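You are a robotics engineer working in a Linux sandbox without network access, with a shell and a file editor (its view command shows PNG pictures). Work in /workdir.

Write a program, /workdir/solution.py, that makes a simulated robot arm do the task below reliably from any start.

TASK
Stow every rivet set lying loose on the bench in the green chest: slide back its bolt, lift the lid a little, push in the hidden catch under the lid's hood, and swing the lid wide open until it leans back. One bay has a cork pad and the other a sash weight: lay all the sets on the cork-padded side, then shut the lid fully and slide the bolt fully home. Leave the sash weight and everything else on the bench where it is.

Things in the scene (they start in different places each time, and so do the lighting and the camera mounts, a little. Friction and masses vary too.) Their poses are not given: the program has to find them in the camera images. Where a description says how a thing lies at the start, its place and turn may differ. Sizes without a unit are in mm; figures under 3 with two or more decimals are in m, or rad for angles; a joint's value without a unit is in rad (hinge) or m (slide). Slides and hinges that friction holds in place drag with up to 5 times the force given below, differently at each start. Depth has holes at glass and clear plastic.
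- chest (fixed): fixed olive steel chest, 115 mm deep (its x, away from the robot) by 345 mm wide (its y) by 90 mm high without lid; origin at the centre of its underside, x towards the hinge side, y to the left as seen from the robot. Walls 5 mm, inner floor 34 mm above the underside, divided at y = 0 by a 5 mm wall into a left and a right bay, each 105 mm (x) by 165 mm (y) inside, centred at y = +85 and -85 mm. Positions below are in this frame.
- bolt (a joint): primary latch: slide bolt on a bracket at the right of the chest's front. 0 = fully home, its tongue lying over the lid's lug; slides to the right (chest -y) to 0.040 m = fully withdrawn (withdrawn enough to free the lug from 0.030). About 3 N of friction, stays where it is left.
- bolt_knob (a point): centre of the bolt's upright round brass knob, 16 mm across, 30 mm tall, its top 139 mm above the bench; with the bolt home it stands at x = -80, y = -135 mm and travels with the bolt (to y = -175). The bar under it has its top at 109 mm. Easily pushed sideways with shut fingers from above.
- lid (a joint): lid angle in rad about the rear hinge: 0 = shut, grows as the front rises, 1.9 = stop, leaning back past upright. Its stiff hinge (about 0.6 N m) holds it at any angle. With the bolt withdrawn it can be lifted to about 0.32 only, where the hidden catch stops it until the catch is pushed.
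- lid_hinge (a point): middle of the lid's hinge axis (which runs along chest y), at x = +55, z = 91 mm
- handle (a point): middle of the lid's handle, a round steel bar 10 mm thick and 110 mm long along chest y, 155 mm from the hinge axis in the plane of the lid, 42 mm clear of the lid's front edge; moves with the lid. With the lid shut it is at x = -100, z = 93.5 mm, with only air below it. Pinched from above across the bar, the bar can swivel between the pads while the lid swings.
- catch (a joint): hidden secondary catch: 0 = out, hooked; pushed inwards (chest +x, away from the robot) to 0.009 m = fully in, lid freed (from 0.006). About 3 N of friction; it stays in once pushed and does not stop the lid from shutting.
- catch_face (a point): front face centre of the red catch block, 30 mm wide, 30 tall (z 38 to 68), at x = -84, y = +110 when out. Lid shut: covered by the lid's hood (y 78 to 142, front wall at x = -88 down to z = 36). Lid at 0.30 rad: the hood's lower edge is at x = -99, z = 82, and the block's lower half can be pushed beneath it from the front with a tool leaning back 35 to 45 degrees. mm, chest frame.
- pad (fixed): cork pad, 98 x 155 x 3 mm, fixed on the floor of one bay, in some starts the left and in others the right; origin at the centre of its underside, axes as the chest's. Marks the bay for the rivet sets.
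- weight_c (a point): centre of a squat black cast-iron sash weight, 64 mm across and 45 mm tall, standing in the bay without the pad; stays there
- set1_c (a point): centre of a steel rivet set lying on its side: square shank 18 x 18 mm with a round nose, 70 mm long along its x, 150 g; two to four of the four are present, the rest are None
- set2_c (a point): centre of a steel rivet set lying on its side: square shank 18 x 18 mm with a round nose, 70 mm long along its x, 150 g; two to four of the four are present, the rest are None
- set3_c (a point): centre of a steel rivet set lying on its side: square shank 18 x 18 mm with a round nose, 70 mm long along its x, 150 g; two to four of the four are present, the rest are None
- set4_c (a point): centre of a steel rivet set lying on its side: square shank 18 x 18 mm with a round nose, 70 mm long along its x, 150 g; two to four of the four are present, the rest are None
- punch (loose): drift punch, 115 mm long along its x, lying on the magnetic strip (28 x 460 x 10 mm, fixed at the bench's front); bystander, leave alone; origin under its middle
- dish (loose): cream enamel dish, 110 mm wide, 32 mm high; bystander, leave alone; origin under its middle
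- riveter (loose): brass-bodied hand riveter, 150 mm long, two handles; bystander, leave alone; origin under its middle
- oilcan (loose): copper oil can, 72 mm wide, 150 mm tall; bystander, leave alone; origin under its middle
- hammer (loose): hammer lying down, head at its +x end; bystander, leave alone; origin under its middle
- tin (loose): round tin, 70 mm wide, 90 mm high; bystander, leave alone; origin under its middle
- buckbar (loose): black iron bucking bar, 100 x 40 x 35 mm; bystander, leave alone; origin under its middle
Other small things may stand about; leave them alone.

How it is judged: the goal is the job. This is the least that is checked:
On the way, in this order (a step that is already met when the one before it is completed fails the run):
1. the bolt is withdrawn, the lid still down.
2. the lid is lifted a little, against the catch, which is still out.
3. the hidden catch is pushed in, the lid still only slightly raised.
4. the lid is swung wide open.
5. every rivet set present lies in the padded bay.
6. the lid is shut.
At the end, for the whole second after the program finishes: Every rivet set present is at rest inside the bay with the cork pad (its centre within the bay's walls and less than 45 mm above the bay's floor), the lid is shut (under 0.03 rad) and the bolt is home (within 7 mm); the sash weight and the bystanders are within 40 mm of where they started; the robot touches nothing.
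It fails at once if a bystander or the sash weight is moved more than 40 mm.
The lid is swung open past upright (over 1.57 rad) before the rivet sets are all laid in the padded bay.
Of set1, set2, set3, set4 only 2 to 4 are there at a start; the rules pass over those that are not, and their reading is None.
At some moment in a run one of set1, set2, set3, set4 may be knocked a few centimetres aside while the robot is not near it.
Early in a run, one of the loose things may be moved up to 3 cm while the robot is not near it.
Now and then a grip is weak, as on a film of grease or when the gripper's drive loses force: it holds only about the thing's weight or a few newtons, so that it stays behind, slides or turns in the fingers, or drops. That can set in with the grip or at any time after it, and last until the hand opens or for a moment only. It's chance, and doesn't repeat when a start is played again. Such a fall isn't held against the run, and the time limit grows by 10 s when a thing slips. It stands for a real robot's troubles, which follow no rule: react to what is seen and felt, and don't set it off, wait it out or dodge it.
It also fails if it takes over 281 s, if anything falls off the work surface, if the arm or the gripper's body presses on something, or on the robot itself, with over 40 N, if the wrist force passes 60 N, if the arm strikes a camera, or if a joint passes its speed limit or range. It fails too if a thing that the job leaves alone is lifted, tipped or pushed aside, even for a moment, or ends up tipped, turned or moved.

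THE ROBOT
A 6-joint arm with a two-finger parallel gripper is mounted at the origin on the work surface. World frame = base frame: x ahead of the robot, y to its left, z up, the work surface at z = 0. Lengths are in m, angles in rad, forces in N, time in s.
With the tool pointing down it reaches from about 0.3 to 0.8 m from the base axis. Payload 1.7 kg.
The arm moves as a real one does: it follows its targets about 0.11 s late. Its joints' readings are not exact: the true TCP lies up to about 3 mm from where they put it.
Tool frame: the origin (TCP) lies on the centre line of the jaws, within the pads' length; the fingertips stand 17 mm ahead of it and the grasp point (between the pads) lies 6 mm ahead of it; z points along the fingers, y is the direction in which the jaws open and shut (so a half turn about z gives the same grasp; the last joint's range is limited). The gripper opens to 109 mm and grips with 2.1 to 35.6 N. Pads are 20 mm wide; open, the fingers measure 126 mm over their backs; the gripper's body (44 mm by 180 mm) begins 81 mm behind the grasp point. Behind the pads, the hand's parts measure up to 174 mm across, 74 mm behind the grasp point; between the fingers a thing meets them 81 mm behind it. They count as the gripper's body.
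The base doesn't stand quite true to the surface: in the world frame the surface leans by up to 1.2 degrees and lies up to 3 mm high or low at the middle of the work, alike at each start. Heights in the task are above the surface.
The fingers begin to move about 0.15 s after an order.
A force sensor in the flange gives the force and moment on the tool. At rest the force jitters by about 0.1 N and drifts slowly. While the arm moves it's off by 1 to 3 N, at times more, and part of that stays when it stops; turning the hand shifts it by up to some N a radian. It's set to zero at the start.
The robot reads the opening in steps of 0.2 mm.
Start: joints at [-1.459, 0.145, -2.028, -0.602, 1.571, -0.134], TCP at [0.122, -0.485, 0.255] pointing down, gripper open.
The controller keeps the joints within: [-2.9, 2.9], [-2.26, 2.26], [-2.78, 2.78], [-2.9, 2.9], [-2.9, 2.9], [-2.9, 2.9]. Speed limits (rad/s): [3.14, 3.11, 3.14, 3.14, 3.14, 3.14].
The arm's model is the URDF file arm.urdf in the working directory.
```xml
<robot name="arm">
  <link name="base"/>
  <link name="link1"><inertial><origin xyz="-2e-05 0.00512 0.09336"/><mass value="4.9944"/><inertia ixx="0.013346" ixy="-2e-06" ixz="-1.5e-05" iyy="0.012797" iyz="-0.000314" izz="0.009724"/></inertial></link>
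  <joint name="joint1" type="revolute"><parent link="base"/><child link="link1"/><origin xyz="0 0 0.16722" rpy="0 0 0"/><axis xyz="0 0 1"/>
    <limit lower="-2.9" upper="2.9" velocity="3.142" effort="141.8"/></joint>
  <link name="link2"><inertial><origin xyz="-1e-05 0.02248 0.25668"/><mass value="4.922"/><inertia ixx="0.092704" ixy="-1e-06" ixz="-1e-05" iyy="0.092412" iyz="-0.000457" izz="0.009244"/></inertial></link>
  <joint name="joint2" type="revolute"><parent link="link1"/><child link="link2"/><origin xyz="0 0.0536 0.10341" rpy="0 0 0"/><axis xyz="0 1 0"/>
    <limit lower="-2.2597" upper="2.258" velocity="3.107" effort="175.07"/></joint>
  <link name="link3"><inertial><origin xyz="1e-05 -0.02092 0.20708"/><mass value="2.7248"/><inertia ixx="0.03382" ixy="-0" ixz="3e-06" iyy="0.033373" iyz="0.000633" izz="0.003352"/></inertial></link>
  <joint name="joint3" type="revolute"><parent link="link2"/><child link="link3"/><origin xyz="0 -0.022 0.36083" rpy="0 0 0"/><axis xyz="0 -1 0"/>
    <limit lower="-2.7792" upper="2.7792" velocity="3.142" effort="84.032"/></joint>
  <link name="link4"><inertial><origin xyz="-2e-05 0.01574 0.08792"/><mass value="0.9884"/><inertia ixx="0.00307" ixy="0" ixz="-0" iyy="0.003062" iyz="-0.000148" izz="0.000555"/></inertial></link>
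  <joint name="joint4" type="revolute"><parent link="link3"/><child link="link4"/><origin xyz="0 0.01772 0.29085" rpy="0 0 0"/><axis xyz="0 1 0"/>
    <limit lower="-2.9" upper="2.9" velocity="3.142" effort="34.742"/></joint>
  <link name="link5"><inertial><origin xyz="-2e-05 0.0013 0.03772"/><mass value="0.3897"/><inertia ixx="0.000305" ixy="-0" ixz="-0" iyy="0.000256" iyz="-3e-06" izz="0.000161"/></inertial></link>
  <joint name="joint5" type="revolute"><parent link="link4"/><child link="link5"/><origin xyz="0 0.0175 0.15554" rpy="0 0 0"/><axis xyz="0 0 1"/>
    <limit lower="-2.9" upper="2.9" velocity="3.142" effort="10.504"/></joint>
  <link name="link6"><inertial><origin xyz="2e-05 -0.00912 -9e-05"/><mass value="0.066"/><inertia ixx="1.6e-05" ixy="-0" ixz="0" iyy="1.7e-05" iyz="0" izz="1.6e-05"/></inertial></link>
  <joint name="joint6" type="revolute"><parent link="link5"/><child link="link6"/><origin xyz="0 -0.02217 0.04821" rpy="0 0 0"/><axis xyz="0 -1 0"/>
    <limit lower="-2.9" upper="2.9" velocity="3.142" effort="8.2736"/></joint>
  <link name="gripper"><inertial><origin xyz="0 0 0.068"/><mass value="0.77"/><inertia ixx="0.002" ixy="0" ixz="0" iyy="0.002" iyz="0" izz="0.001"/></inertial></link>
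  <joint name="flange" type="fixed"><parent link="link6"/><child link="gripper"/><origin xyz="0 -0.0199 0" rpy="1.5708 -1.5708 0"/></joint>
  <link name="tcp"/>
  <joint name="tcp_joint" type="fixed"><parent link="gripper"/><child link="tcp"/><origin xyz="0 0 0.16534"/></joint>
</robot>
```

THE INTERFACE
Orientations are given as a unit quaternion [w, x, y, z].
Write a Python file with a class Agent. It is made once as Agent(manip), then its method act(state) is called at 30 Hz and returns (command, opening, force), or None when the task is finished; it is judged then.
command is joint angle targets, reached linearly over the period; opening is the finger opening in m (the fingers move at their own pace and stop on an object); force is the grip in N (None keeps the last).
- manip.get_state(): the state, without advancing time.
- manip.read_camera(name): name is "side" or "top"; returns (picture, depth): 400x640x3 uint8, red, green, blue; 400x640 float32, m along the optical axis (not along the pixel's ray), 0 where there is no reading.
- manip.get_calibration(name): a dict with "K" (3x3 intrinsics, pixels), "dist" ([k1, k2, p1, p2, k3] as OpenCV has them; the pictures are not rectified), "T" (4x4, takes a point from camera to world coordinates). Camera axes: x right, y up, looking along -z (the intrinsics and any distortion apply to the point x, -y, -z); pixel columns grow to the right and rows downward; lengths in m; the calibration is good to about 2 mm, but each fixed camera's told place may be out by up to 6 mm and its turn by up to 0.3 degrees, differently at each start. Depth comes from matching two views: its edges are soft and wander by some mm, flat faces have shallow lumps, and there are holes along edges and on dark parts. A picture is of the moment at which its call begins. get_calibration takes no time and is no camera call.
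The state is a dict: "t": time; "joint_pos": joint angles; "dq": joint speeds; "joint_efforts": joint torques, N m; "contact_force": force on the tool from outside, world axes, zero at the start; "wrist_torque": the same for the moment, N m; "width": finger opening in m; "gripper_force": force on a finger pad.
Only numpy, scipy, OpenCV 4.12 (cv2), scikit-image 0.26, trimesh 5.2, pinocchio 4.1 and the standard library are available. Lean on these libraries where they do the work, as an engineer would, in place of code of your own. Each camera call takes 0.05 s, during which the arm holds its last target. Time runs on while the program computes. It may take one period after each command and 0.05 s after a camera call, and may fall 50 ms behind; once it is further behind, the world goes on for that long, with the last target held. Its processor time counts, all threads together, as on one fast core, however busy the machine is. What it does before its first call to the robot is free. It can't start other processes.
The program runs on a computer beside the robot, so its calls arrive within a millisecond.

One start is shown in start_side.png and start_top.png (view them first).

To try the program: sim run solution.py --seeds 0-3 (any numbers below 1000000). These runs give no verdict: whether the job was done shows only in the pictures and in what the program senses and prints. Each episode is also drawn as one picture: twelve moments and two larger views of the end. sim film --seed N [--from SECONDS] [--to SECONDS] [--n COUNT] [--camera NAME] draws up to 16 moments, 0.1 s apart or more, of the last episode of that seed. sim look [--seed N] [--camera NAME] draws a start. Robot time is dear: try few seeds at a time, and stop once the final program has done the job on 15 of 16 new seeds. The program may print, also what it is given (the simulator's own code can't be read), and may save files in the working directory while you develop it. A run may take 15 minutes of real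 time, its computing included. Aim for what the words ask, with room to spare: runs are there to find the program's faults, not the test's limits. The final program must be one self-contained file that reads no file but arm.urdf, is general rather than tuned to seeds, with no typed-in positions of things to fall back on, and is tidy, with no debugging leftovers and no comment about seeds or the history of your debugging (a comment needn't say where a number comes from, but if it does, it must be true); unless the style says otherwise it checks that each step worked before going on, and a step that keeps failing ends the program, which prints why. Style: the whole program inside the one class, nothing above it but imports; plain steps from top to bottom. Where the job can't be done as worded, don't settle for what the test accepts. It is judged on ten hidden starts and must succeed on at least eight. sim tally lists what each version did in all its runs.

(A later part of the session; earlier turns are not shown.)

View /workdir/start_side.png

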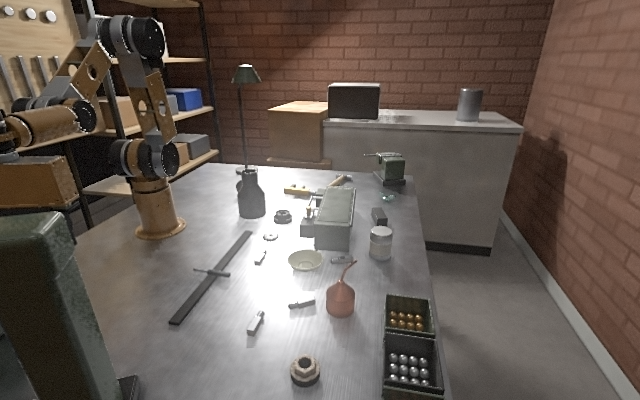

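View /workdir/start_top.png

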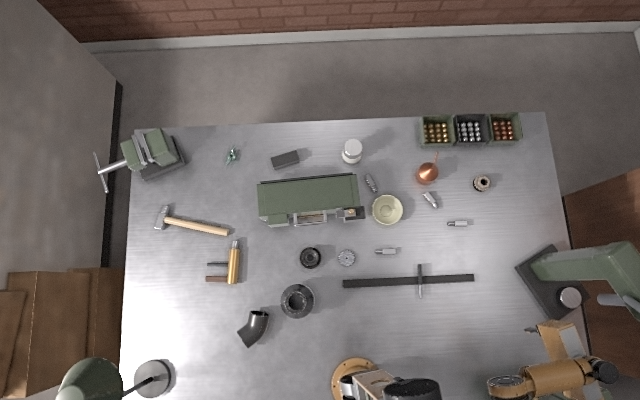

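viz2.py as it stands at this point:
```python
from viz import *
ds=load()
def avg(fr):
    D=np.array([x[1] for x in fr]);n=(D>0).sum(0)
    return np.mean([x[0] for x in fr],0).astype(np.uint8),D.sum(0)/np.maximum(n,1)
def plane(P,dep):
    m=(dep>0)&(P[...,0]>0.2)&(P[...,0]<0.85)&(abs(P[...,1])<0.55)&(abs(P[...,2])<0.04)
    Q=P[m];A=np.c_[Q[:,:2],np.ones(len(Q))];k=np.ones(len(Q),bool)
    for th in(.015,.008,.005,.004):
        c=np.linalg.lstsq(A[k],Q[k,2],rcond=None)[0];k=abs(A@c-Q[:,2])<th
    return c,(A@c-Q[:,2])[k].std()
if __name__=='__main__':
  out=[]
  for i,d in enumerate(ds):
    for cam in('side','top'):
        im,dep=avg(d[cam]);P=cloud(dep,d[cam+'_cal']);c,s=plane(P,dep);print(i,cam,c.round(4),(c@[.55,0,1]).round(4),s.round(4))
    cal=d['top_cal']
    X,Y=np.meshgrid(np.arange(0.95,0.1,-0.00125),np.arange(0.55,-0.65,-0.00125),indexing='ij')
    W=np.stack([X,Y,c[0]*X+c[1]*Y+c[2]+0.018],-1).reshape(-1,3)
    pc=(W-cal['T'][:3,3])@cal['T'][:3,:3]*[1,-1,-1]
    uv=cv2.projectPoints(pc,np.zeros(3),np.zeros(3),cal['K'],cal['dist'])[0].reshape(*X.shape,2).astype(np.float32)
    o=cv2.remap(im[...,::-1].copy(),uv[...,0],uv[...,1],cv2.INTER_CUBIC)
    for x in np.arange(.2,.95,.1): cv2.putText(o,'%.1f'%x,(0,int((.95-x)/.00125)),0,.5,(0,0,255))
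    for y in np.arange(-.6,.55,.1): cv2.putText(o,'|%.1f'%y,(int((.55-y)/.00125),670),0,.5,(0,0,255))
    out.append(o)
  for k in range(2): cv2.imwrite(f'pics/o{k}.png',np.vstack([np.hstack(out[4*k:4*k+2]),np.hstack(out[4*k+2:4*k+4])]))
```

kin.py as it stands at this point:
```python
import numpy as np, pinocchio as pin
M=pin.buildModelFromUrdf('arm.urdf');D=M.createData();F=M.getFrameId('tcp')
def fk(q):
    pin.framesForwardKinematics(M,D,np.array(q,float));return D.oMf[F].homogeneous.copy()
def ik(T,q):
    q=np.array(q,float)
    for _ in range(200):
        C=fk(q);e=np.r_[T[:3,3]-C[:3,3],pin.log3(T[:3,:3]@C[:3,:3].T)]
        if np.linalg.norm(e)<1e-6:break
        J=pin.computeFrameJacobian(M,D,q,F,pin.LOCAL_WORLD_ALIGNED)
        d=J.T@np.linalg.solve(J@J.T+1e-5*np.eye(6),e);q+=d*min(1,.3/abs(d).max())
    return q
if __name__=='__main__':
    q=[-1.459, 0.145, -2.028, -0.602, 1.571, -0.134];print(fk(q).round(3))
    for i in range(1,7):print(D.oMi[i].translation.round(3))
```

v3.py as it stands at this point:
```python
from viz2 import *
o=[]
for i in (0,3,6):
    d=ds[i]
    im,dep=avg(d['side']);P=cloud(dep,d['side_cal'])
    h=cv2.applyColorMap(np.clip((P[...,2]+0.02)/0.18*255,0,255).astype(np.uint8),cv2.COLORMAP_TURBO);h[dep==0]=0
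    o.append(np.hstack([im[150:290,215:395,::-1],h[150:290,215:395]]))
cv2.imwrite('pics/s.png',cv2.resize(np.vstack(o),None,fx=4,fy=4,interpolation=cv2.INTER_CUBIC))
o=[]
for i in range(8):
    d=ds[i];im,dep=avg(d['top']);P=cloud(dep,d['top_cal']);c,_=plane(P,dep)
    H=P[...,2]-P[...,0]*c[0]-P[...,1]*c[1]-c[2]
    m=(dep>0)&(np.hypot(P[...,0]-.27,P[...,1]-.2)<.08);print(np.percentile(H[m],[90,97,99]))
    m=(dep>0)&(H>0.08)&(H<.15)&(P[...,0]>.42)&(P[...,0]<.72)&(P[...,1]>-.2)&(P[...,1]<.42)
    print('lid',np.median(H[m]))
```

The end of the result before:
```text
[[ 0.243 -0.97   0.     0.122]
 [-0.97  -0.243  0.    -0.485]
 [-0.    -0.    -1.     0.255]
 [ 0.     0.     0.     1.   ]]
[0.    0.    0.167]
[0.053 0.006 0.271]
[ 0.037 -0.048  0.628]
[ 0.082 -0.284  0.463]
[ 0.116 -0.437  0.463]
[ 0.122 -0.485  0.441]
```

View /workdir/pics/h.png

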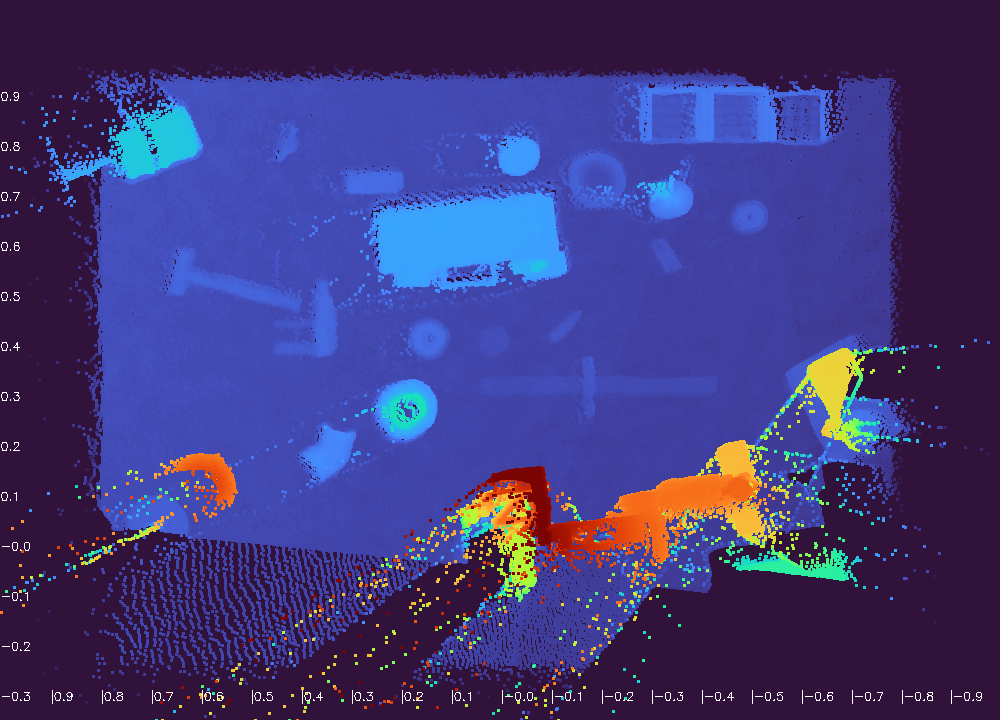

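```bash
cd /workdir; (cat kin.py | sed '/^if __name__/,$d'; cat <<'E'
import pickle
from scipy.spatial.transform import Rotation as Ro
def pose(p,yaw,lean=0):
    T=np.eye(4);T[:3,:3]=Ro.from_euler('ZY',[yaw,-lean]).as_matrix()@np.diag([1,-1,-1]);T[:3,3]=p;return T
class Agent:
    def __init__(s,m): s.m=m;s.g=s.run();s.w=.109;s.out=[]
    def act(s,st):
        s.st=st;return next(s.g,None)
    def mv(s,q1,w,T=None):
        q0=s.q;n=int(30*max(1.2,abs(q1-q0).max()/.9))
        for i in range(1,n+20):
            u=min(1,i/n);s.q=q0+(q1-q0)*u**3*(10-15*u+6*u*u);yield s.q,w,20
    def snap(s):
        d={'st':s.m.get_state()}
        for c in('top','side'):
            d[c]=[s.m.read_camera(c) for _ in range(4)];d[c+'_cal']=s.m.get_calibration(c)
        s.out.append(d);print(s.q.round(2),d['st']['width'],d['st']['contact_force'].round(1),d['st']['gripper_force'],(fk(d['st']['joint_pos'])-fk(s.q))[:3,3].round(4))
    def run(s):
        s.q=s.st['joint_pos']
        yield from s.mv(ik(pose([.45,-.25,.3],-.5),s.q),.109)
        for yaw,w in((-1.2,.109),(-1.2,.04),(-1.2,0),(.37,0)):
            yield from s.mv(ik(pose([.62,-.45,.42],yaw),s.q),w);s.snap()
        yield from s.mv(ik(pose([.55,-.1,.3],0),s.q),0);s.snap()
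        pickle.dump(s.out,open('data/hand.pkl','wb'))
E
) > hand.py; sim run hand.py --seeds 0; cat > v5.py <<'E'
from viz2 import *
from kin import *
hs=pickle.load(open('data/hand.pkl','rb'))
o=[]
for d in hs[:4]:
    im,dep=avg(d['side']);o.append(im[0:200,100:340,::-1])
cv2.imwrite('pics/s.png',cv2.resize(np.vstack([np.hstack(o[:2]),np.hstack(o[2:])]),None,fx=3.5,fy=3.5,interpolation=cv2.INTER_CUBIC))
E
python3 v5.py
```

View /workdir/pics/s.png

```text
seed 0: stopped at 14.73 s: the program stopped with an error, or used up its computing time (14.73 s)
  peaks (forces smoothed over 0.04 s; joint_speed as a share of its limit): {'wrist_N': 1.4, 'joint_speed': 0.54}
  printed:
    Traceback (most recent call last):
      File "/workdir/hand.py", line 20, in act
        s.st=st;return next(s.g,None)
                       ~~~~^^^^^^^^^^
      File "/workdir/hand.py", line 36, in run
        pickle.dump(s.out,open('data/hand.pkl','wb'))
        ~~~~~~~~~~~^^^^^^^^^^^^^^^^^^^^^^^^^^^^^^^^^^
    OSError: [Errno 27] File too large
    [-0.72  0.97 -0.08  0.52  1.57  0.48] 0.108744 [-0.9  0.9 -0.8] 0.0 [-0.      0.      0.0001]
    [-0.72  0.97 -0.08  0.52  1.57  0.48] 0.039928 [-0.9  0.8 -0.5] 0.0 [-0.  0. -0.]
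    [-0.72  0.97 -0.08  0.52  1.57  0.48] 0.000368 [-1.   0.8 -0.5] 0.0 [-0.  0. -0.]
    [-0.72  1.13  0.29  0.73  1.57 -1.09] 0.000368 [-6.9 -4.9 -1.1] 0.0 [-0.0001 -0.0002 -0.0001]
    [-0.3   1.72  1.74  1.59  1.57 -0.3 ] 0.000368 [-5.9 -2.7  0. ] 0.0 [ 0.     -0.0001 -0.    ]
seed 0 drawn, picture: /workdir/pics/film_9_0.png
1 run
Traceback (most recent call last):
  File "/workdir/v5.py", line 3, in <module>
    hs=pickle.load(open('data/hand.pkl','rb'))
_pickle.UnpicklingError: pickle data was truncated
```

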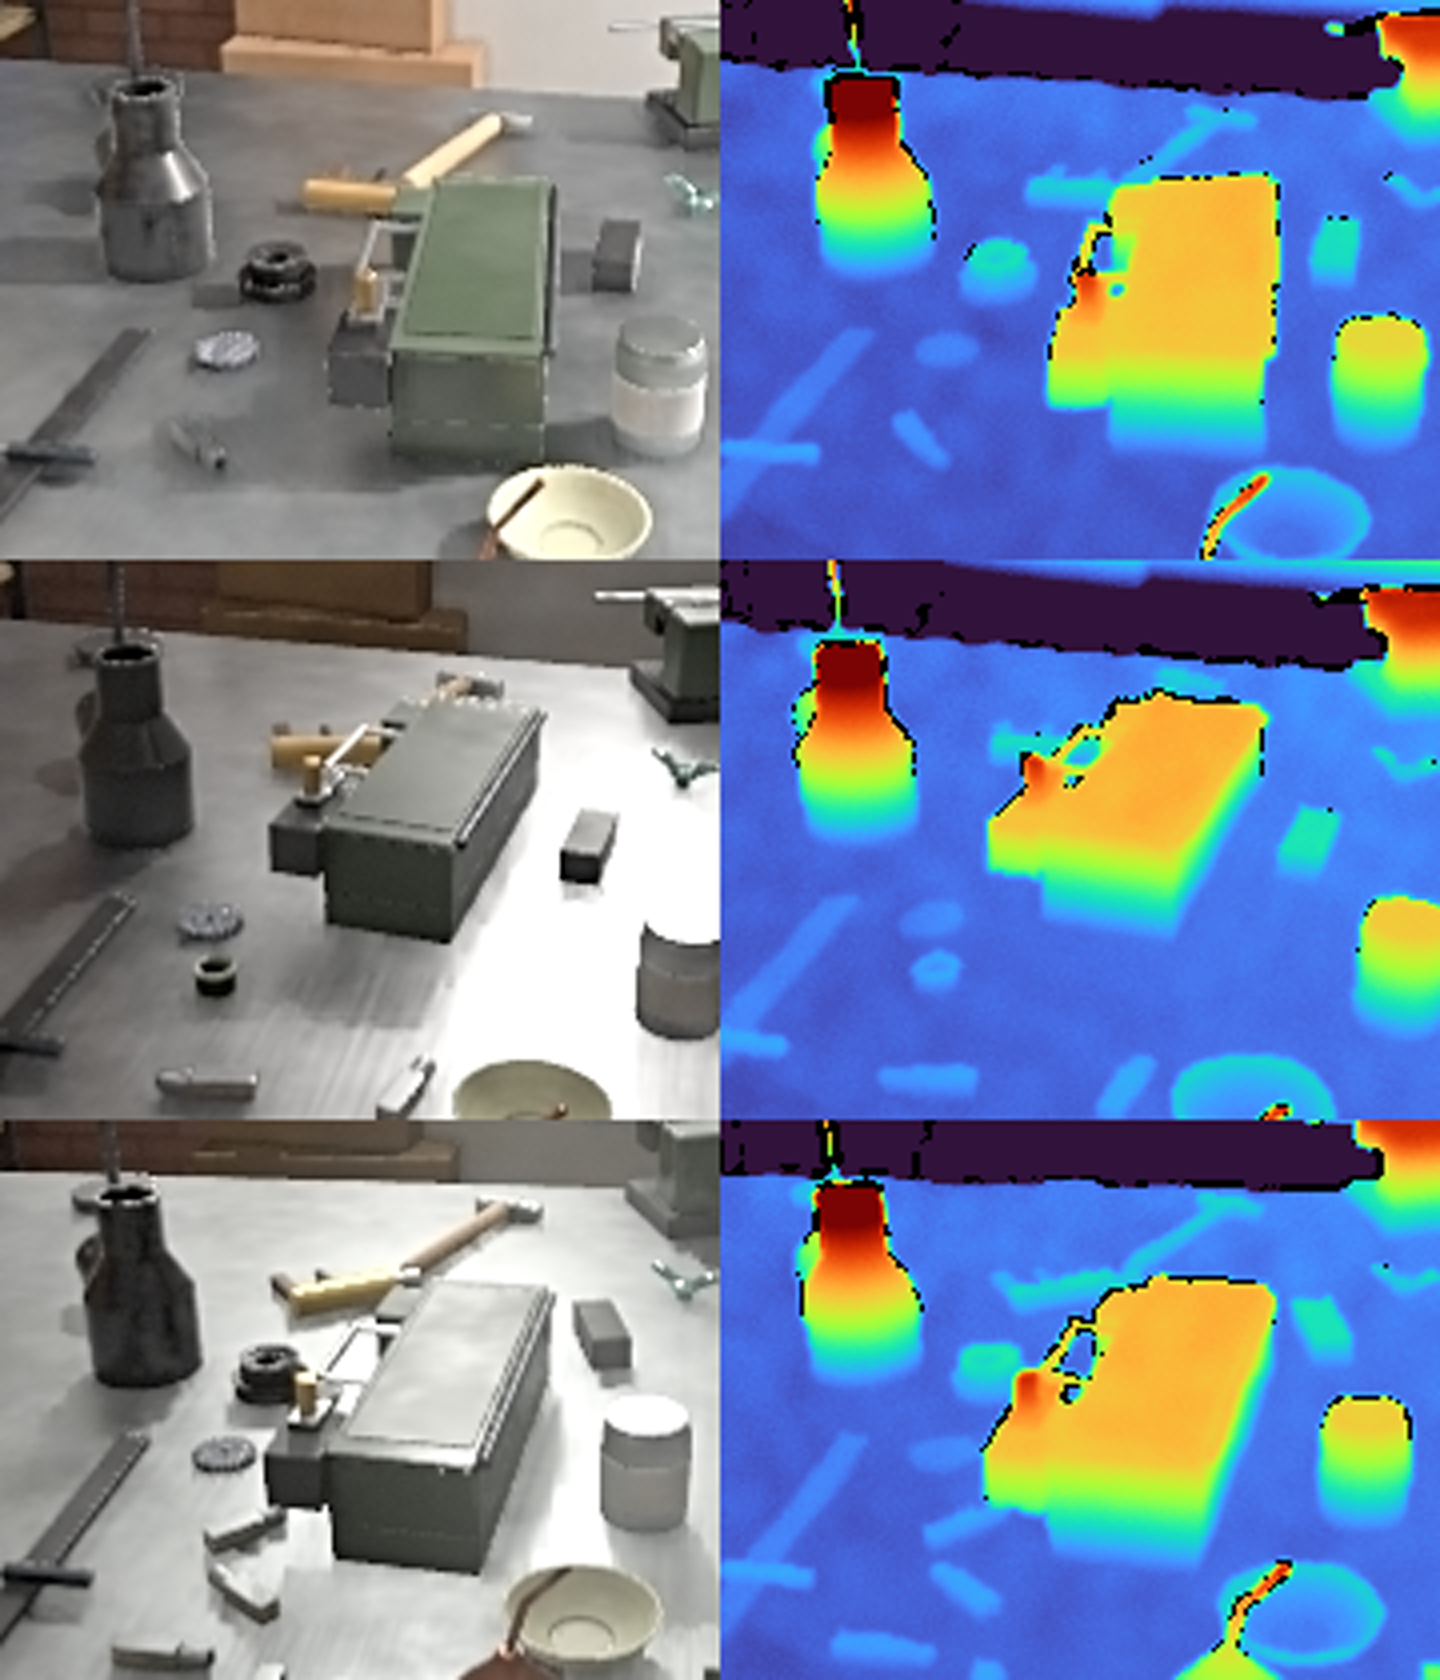

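```bash
cd /workdir; python3 - <<'E'
s=open('kin.py').read()
a=s.index('def ik');b=s.index('if __name__')
s=s[:a]+'''from scipy.spatial.transform import Rotation as Ro
def ik(T,q=None,flip=1):
    a=T[:3,2];W=T[:3,3]-.20741*a
    q1=np.arctan2(W[1],W[0])-np.arcsin(.06682/np.hypot(*W[:2]))
    R1=pin.rpy.rpyToMatrix(0,0,q1);a=R1.T@a;W=R1.T@W
    q5=flip*np.arccos(-a[1]);ph=np.arctan2(-flip*a[2],flip*a[0])%(2*np.pi)
    x=W[0]-.20375*np.sin(ph);z=W[2]-.20375*np.cos(ph)-.27063
    l2,l3=.36083,.29085
    e=np.arccos((x*x+z*z-l2*l2-l3*l3)/(2*l2*l3))
    q2=np.arctan2(x,z)-np.arctan2(l3*np.sin(e),l2+l3*np.cos(e))
    q=np.array([q1,q2,-e,ph-q2-e,q5,0]);R=fk(q)[:3,:3].T@T[:3,:3]
    q[5]=np.arctan2(R[1,0],R[0,0]);return q
def pose(p,yaw,lean=0):
    T=np.eye(4);T[:3,:3]=Ro.from_euler('ZY',[yaw,-lean]).as_matrix()@np.diag([1,-1,-1]);T[:3,3]=p;return T
'''+s[b:]+'''
    print(ik(fk(q)))
    for fl in(1,-1):
      for sg in (0,np.pi):
        T=pose([.46,.25,.055],0,.66);T[:3,:3]=T[:3,:3]@pin.rpy.rpyToMatrix(0,0,sg);q=ik(T,flip=fl);print(q.round(2),abs(fk(q)-T).max(),[D.oMi[i].translation.round(3) for i in(3,4,5,6)])
'''
open('kin.py','w').write(s)
h=open('hand.py').read()
h=s[:s.index('if __name__')]+'import pickle\n'+h[h.index('class Agent'):]
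h=h.replace("s.out.append(d);","s.out.append(0);pickle.dump(d,open('data/hand%d.pkl'%len(s.out),'wb'));").replace("        pickle.dump(s.out,open('data/hand.pkl','wb'))\n","").replace('[.62,-.45,.42]','[.58,-.43,.38]')
open('hand.py','w').write(h)
E
rm data/hand.pkl; python3 kin.py; sim run hand.py --seeds 0; sed -i "s/^hs=.*/hs=[pickle.load(open('data\/hand%d.pkl'%i,'rb')) for i in range(1,6)]/" v5.py; python3 v5.py
```

View /workdir/pics/s.png

```text
[[ 0.243 -0.97   0.     0.122]
 [-0.97  -0.243  0.    -0.485]
 [-0.    -0.    -1.     0.255]
 [ 0.     0.     0.     1.   ]]
[0.    0.    0.167]
[0.053 0.006 0.271]
[ 0.037 -0.048  0.628]
[ 0.082 -0.284  0.463]
[ 0.116 -0.437  0.463]
[ 0.122 -0.485  0.441]
[-1.45900031  0.14499983 -2.0279998  -0.60199913  1.57100364 -0.13400031]
[ 0.48  1.28 -2.23 -2.53  1.28  0.39] 3.673205103274312e-06 [array([0.291, 0.188, 0.376]), array([0.192, 0.157, 0.103]), array([0.298, 0.232, 0.192]), array([0.346, 0.25 , 0.201])]
[ 0.48  1.28 -2.23 -2.53  1.28 -2.75] 3.6732051034963565e-06 [array([0.291, 0.188, 0.376]), array([0.192, 0.157, 0.103]), array([0.298, 0.232, 0.192]), array([0.346, 0.25 , 0.201])]
[ 0.48  1.05 -0.94  2.13 -1.28 -2.75] 3.6732051033298234e-06 [array([0.262, 0.173, 0.451]), array([0.49 , 0.312, 0.334]), array([0.368, 0.268, 0.246]), array([0.346, 0.25 , 0.201])]
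[ 0.48  1.05 -0.94  2.13 -1.28  0.39] 3.6732051034408453e-06 [array([0.262, 0.173, 0.451]), array([0.49 , 0.312, 0.334]), array([0.368, 0.268, 0.246]), array([0.346, 0.25 , 0.201])]
seed 0: ran (14.87 s)
  peaks (forces smoothed over 0.04 s; joint_speed as a share of its limit): {'wrist_N': 1.4, 'joint_speed': 0.53}
  printed:
    [-0.73  0.68 -0.77  0.12  1.57  0.47] 0.108744 [-1.5  0.8 -0.4] 0.0 [0.     0.0001 0.0001]
    [-0.73  0.68 -0.77  0.12  1.57  0.47] 0.039928 [-1.5  1.  -0.6] 0.0 [ 0. -0.  0.]
    [-0.73  0.68 -0.77  0.12  1.57  0.47] 0.000368 [-1.3  0.9 -0.4] 0.0 [ 0. -0.  0.]
    [-0.73  0.68 -0.77  0.12  1.57 -1.1 ] 0.000368 [-6.2 -4.4 -0.1] 0.0 [ 0. -0.  0.]
    [-0.3   0.23 -1.74 -0.4   1.57 -0.3 ] 0.000368 [-5.5 -3.1  0.1] 0.0 [ 0.     -0.0001 -0.0001]
seed 0 drawn, picture: /workdir/pics/film_10_0.png
1 run
```

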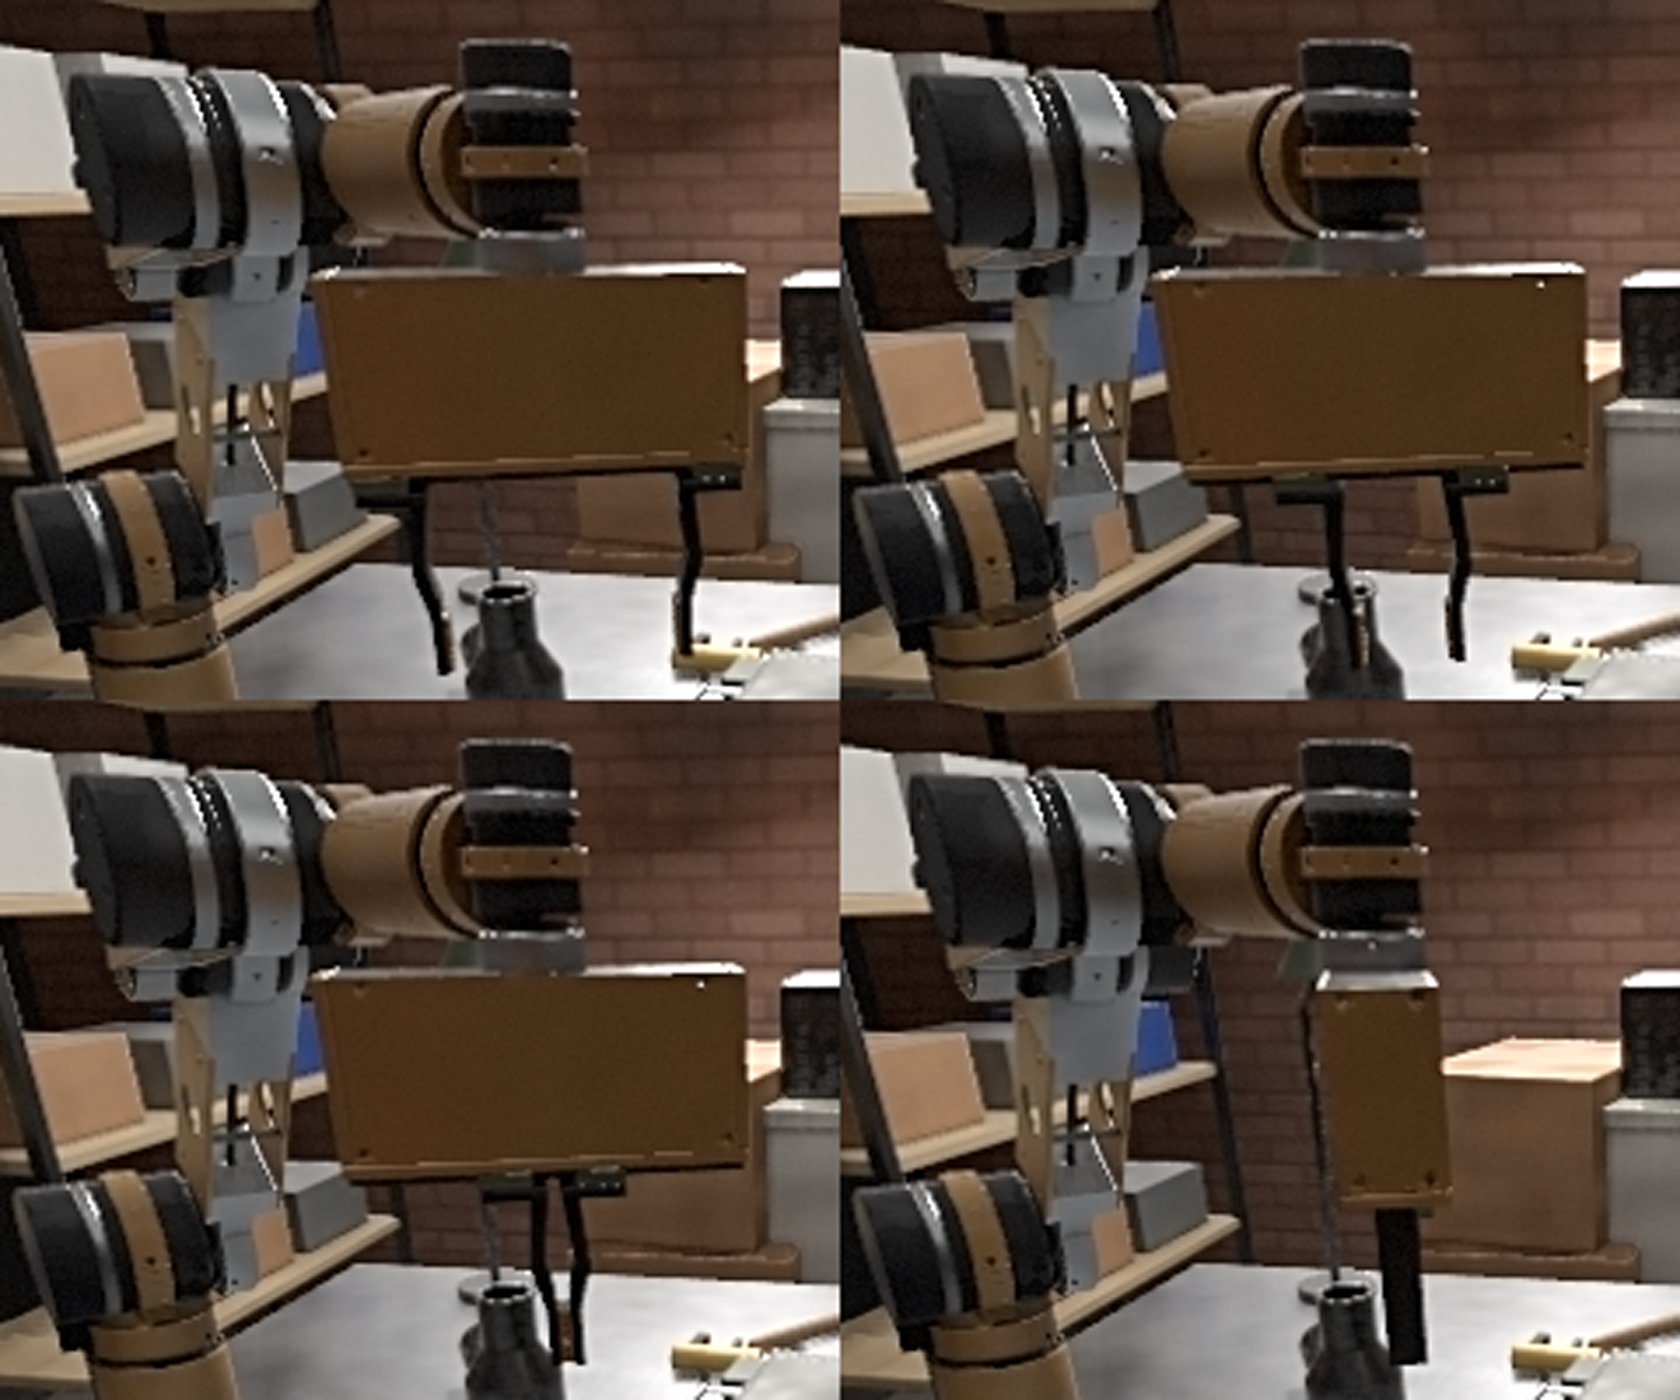

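```bash
cd /workdir; python3 -c "import matplotlib" ; cat > v6.py <<'E'
from viz2 import *
from kin import *
hs=[pickle.load(open('data/hand%d.pkl'%i,'rb')) for i in range(1,6)]
ims=[]
for k in (0,4):
  d=hs[k];q=d['st']['joint_pos'];T=fk(q)
  R1=pin.rpy.rpyToMatrix(0,0,q[0])
  img=np.zeros((800,1600,3),np.uint8)
  for cam,col in(('top',(0,255,0)),('side',(255,128,255))):
    im,dep=avg(d[cam]);P=cloud(dep,d[cam+'_cal'])
    ok=(dep>0)&(cv2.dilate(dep,np.ones((3,3)))-cv2.erode(dep,np.ones((3,3)))<.04)
    P=P[ok]@R1;P=P[(abs(P[:,1])<.2)&(P[:,0]>-.15)&(P[:,0]<.8)&(P[:,2]>.02)&((P[:,2]>.2)|(P[:,0]<.15))&(P[:,2]<.8)]
    for p in P:
        cv2.circle(img,(int(150+p[0]*1000),int(800-p[2]*1000)),1,col,-1);cv2.circle(img,(int(1300+p[1]*1000),int(800-p[0]*1000-100)),1,col,-1)
  for i in range(1,7):
    p=D.oMi[i].translation@R1;cv2.circle(img,(int(150+p[0]*1000),int(800-p[2]*1000)),4,(0,0,255),-1);cv2.circle(img,(int(1300+p[1]*1000),int(700-p[0]*1000)),4,(0,0,255),-1)
  img[::50]//=2;img[::50]+=50;img[:,::50]//=2;img[:,::50]+=50
  ims.append(img)
cv2.imwrite('pics/s.png',np.vstack(ims))
E
python3 v6.py
cat > v7.py <<'E'
from viz2 import *
from scipy.interpolate import griddata
acc=[];accc=[]
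for d in ds:
    im,dep=avg(d['top']);P=cloud(dep,d['top_cal']);c,_=plane(P,dep)
    P[...,2]-=P[...,0]*c[0]+P[...,1]*c[1]+c[2];H=P[...,2]
    m=((dep>0)&(abs(H-.097)<.008)).astype(np.uint8);m=cv2.morphologyEx(m,cv2.MORPH_CLOSE,np.ones((3,3)));m2=cv2.morphologyEx(m,cv2.MORPH_OPEN,np.ones((7,7)))
    n,l,s,_=cv2.connectedComponentsWithStats(m2);k=1+s[1:,4].argmax();Q=P[(l==k)&(dep>0)][:,:2]
    (cx,cy),(w,h),a=cv2.minAreaRect((Q*1000).astype(np.float32));
    if w>h:a-=90;w,h=h,w
    print(cx,cy,w,h,a);a=np.radians(a);R=np.array([[np.cos(a),-np.sin(a)],[np.sin(a),np.cos(a)]])
    near=(dep>0)&(np.hypot(P[...,0]-cx/1e3,P[...,1]-cy/1e3)<.3)
    L=(P[near][:,:2]-np.array([cx,cy])/1e3)@R
    X,Y=np.meshgrid(np.arange(.1,-.1,-.0005),np.arange(.22,-.22,-.0005),indexing='ij')
    h=griddata(L,H[near],(X,Y),'linear');acc.append(h)
    cal=d['top_cal'];XY=np.stack([X,Y],-1)@R.T+np.array([cx,cy])/1e3
    W=np.dstack([XY,XY@c[:2]+c[2]+.097]).reshape(-1,3)
    pc=(W-cal['T'][:3,3])@cal['T'][:3,:3]*[1,-1,-1]
    uv=cv2.projectPoints(pc,np.zeros(3),np.zeros(3),cal['K'],cal['dist'])[0].reshape(*X.shape,2).astype(np.float32)
    accc.append(cv2.remap(im[...,::-1].copy(),uv[...,0],uv[...,1],cv2.INTER_CUBIC))
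o=[]
for h,cc in list(zip(acc,accc))[:4]:
    a=np.hstack([cv2.applyColorMap(np.clip((np.nan_to_num(h)-.05)/.09*255,0,255).astype(np.uint8),cv2.COLORMAP_TURBO),cc]);a[::40,::2]=255;a[::2,::40]=255;o.append(a)
cv2.imwrite('pics/c.png',np.vstack(o))
E
python3 v7.py
```

View /workdir/pics/s.png

View /workdir/pics/c.png

```text
616.7415161132812 62.88054656982422 157.6195068359375 351.70050048828125 4.772099494934082
569.4244995117188 125.15129089355469 160.85501098632812 350.6719665527344 0.9062478542327881
589.444091796875 96.98897552490234 146.89114379882812 339.3097229003906 -5.747650146484375
572.2368774414062 197.8904266357422 160.29132080078125 353.6875305175781 -6.5017547607421875
559.00146484375 164.60467529296875 159.49160766601562 350.3448486328125 -3.7357177734375
613.0491943359375 62.41321563720703 157.0482177734375 352.7279968261719 -4.2949676513671875
603.4744262695312 37.07191467285156 149.81935119628906 340.22161865234375 -3.0400848388671875
614.0450439453125 131.06597900390625 151.08953857421875 338.3818664550781 -5.026802062988281
Traceback (most recent call last):
  File "<string>", line 1, in <module>
    import matplotlib
ModuleNotFoundError: No module named 'matplotlib'
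```

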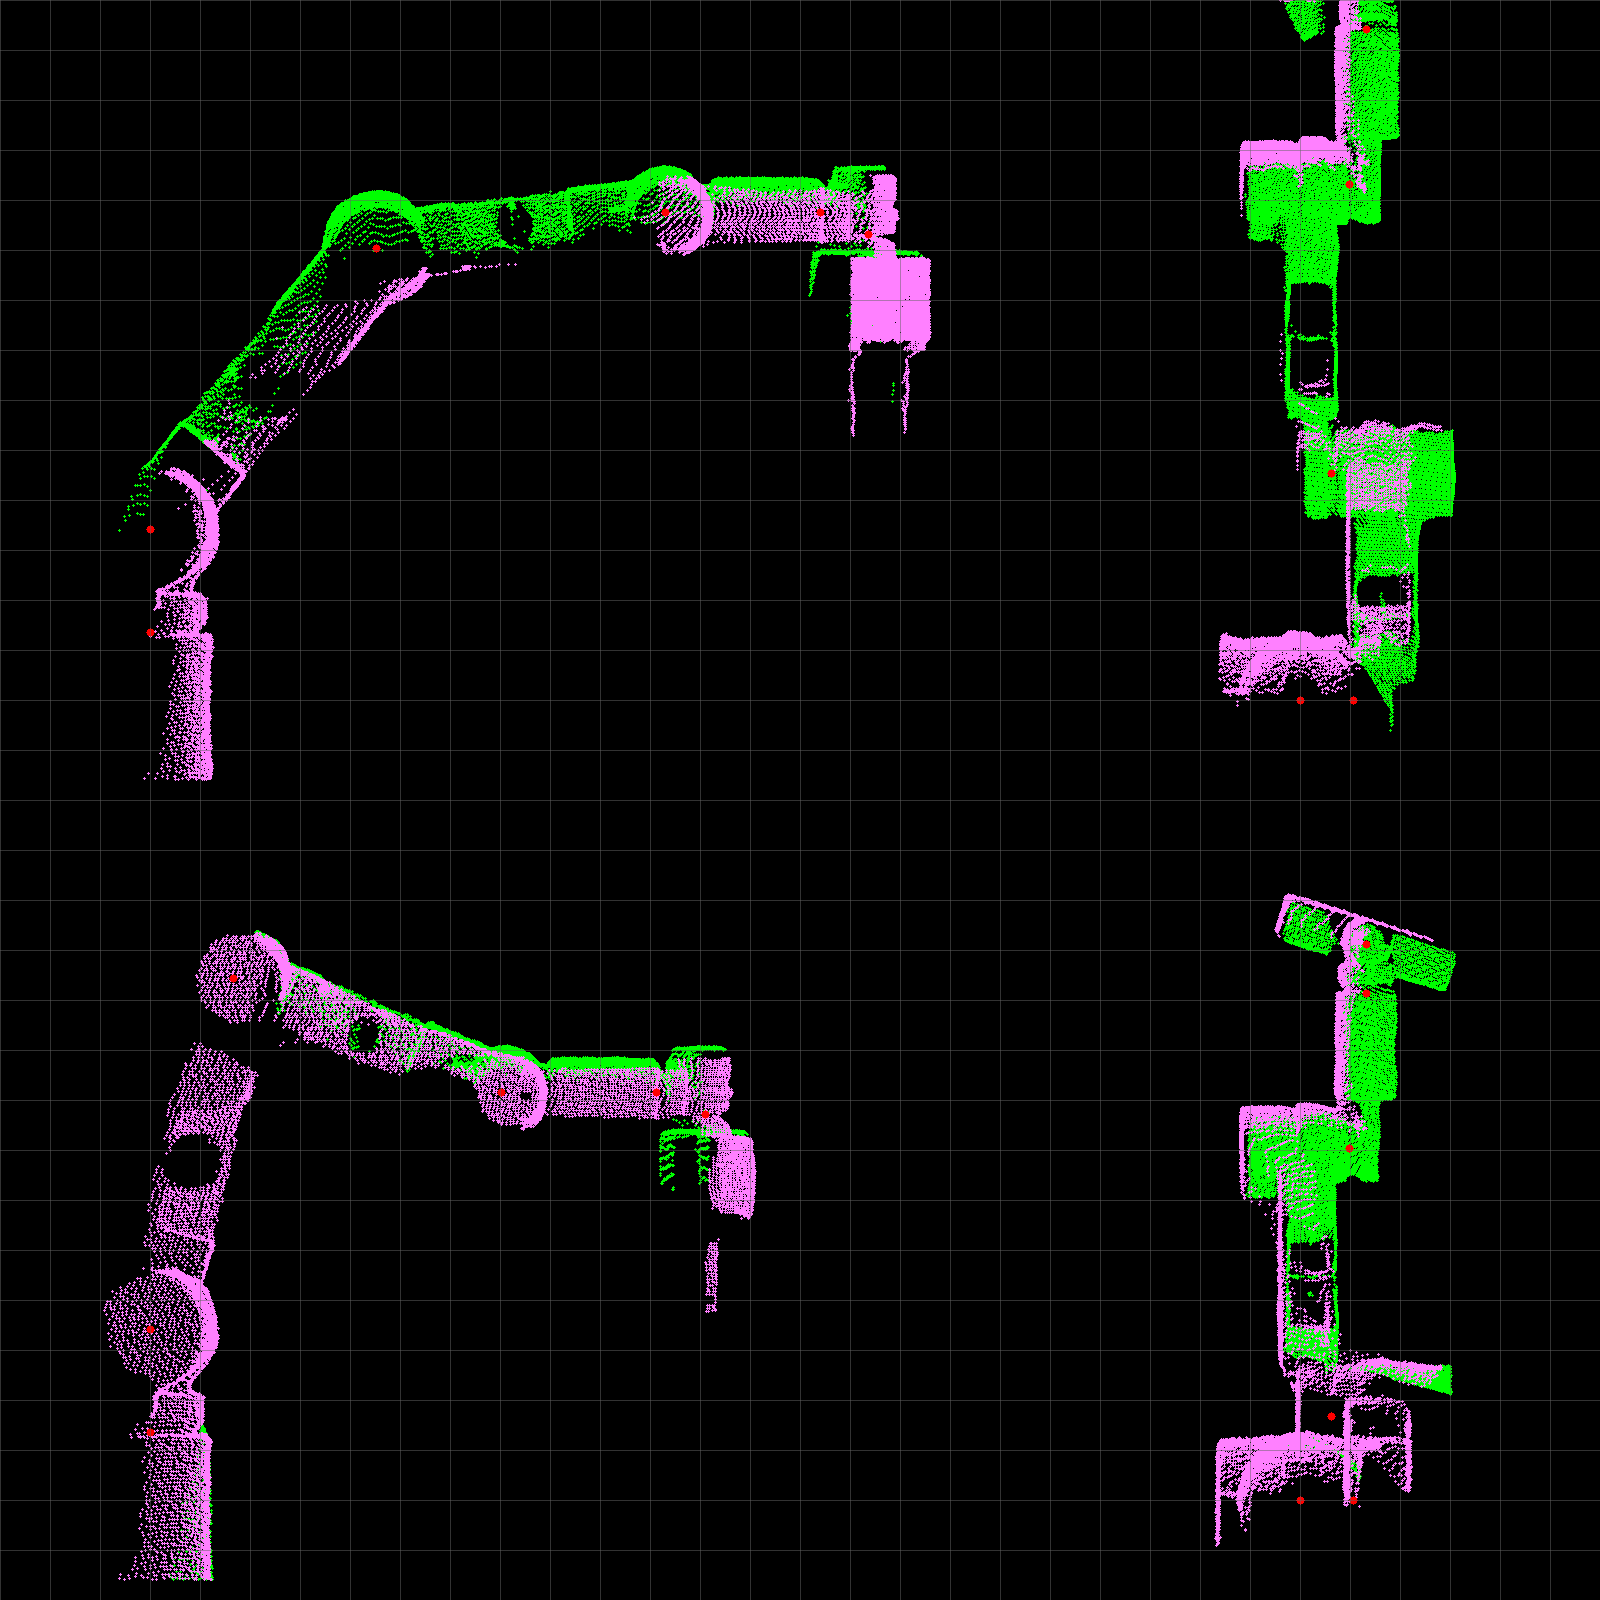

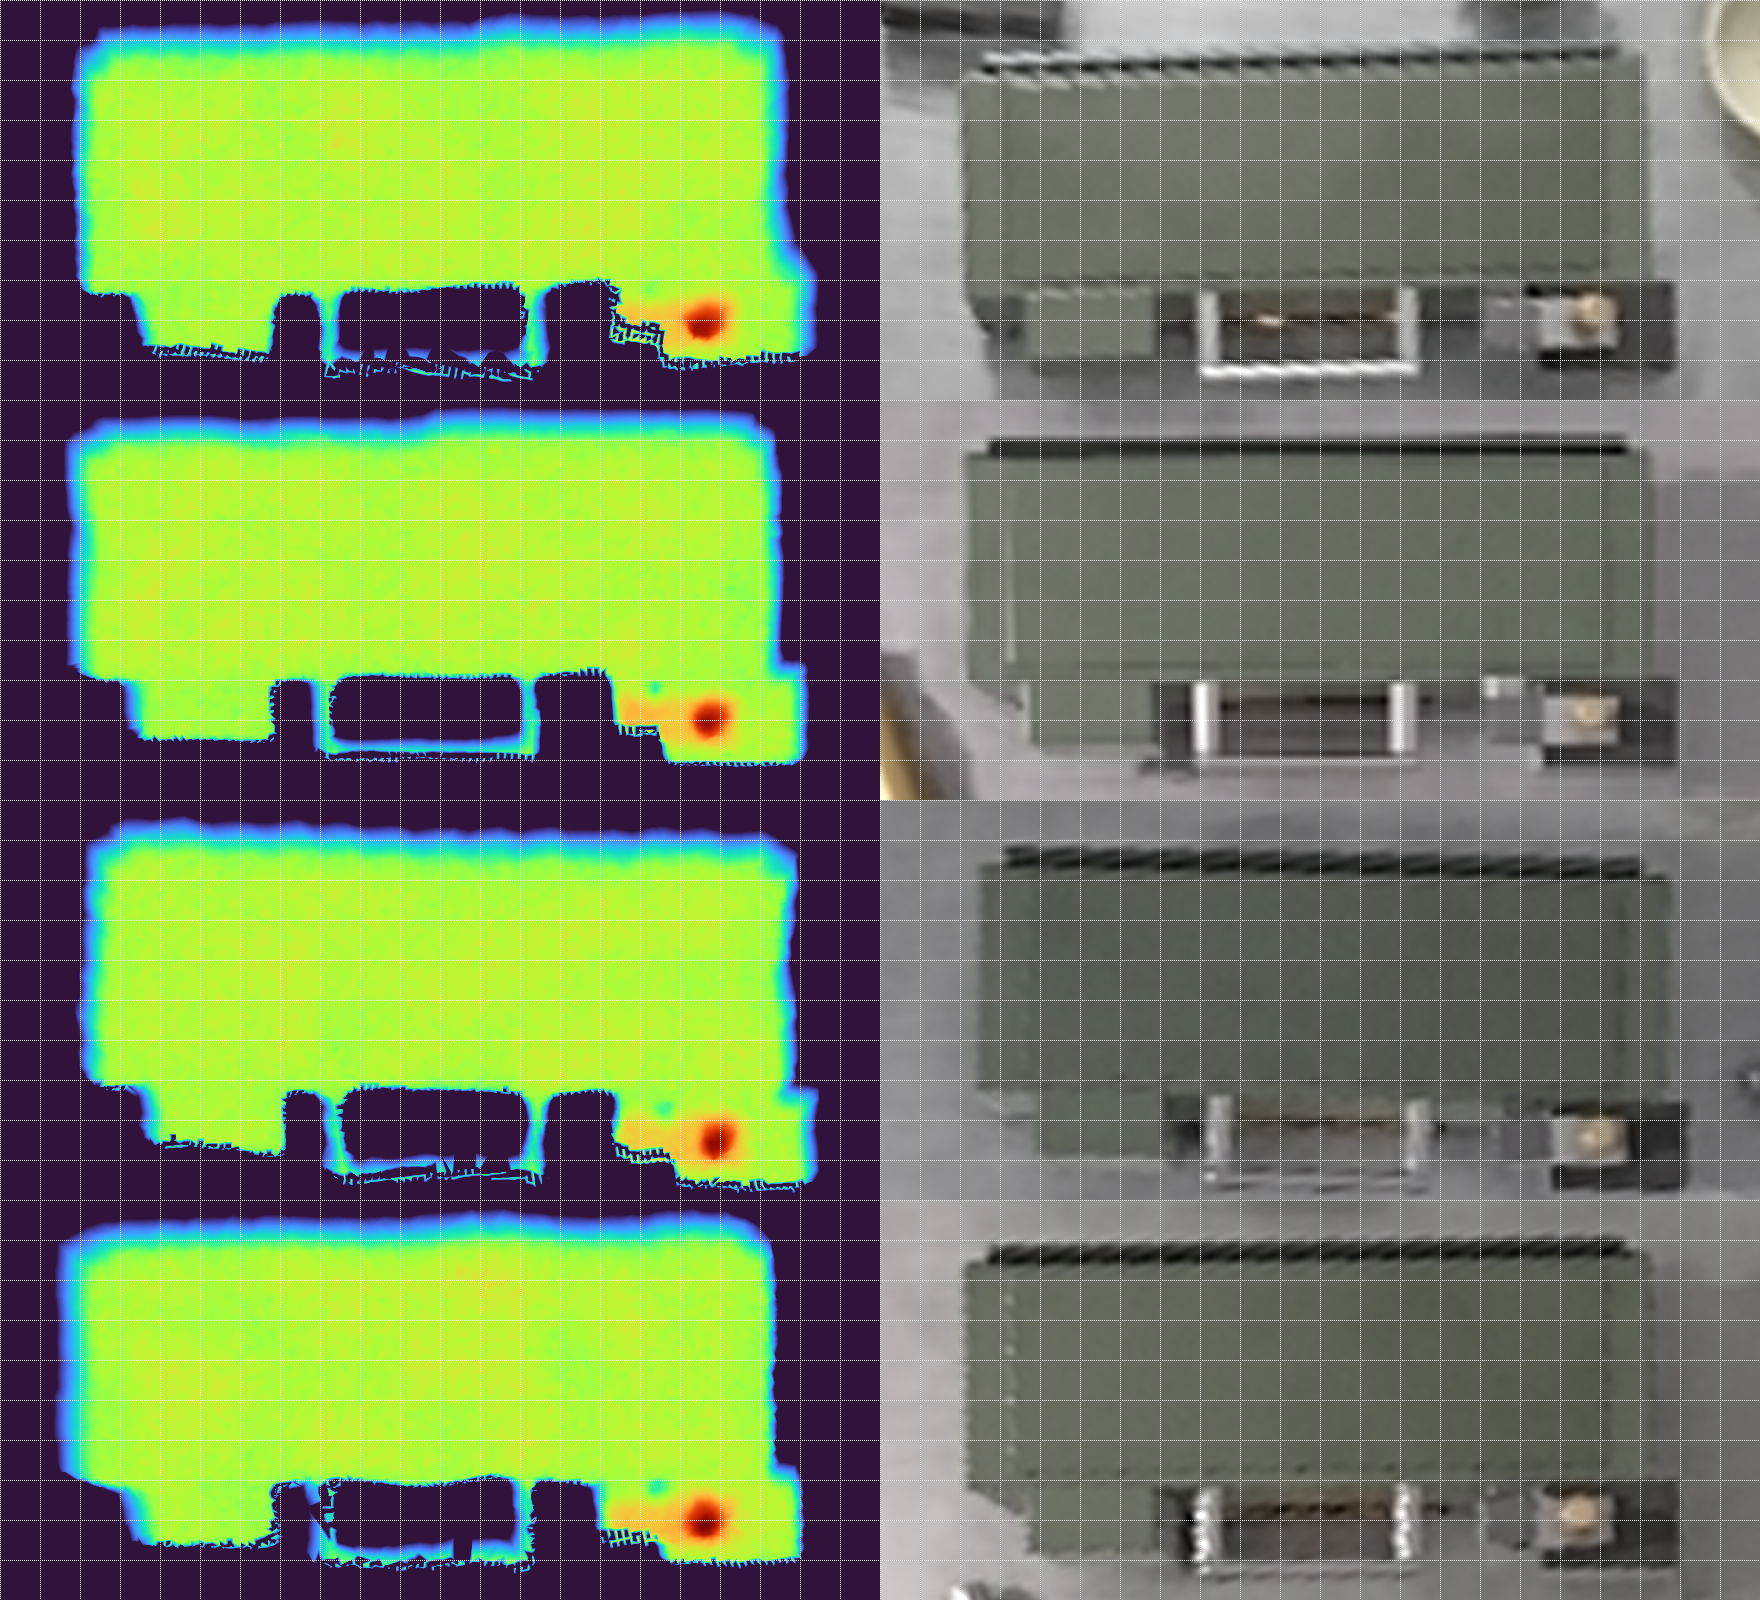

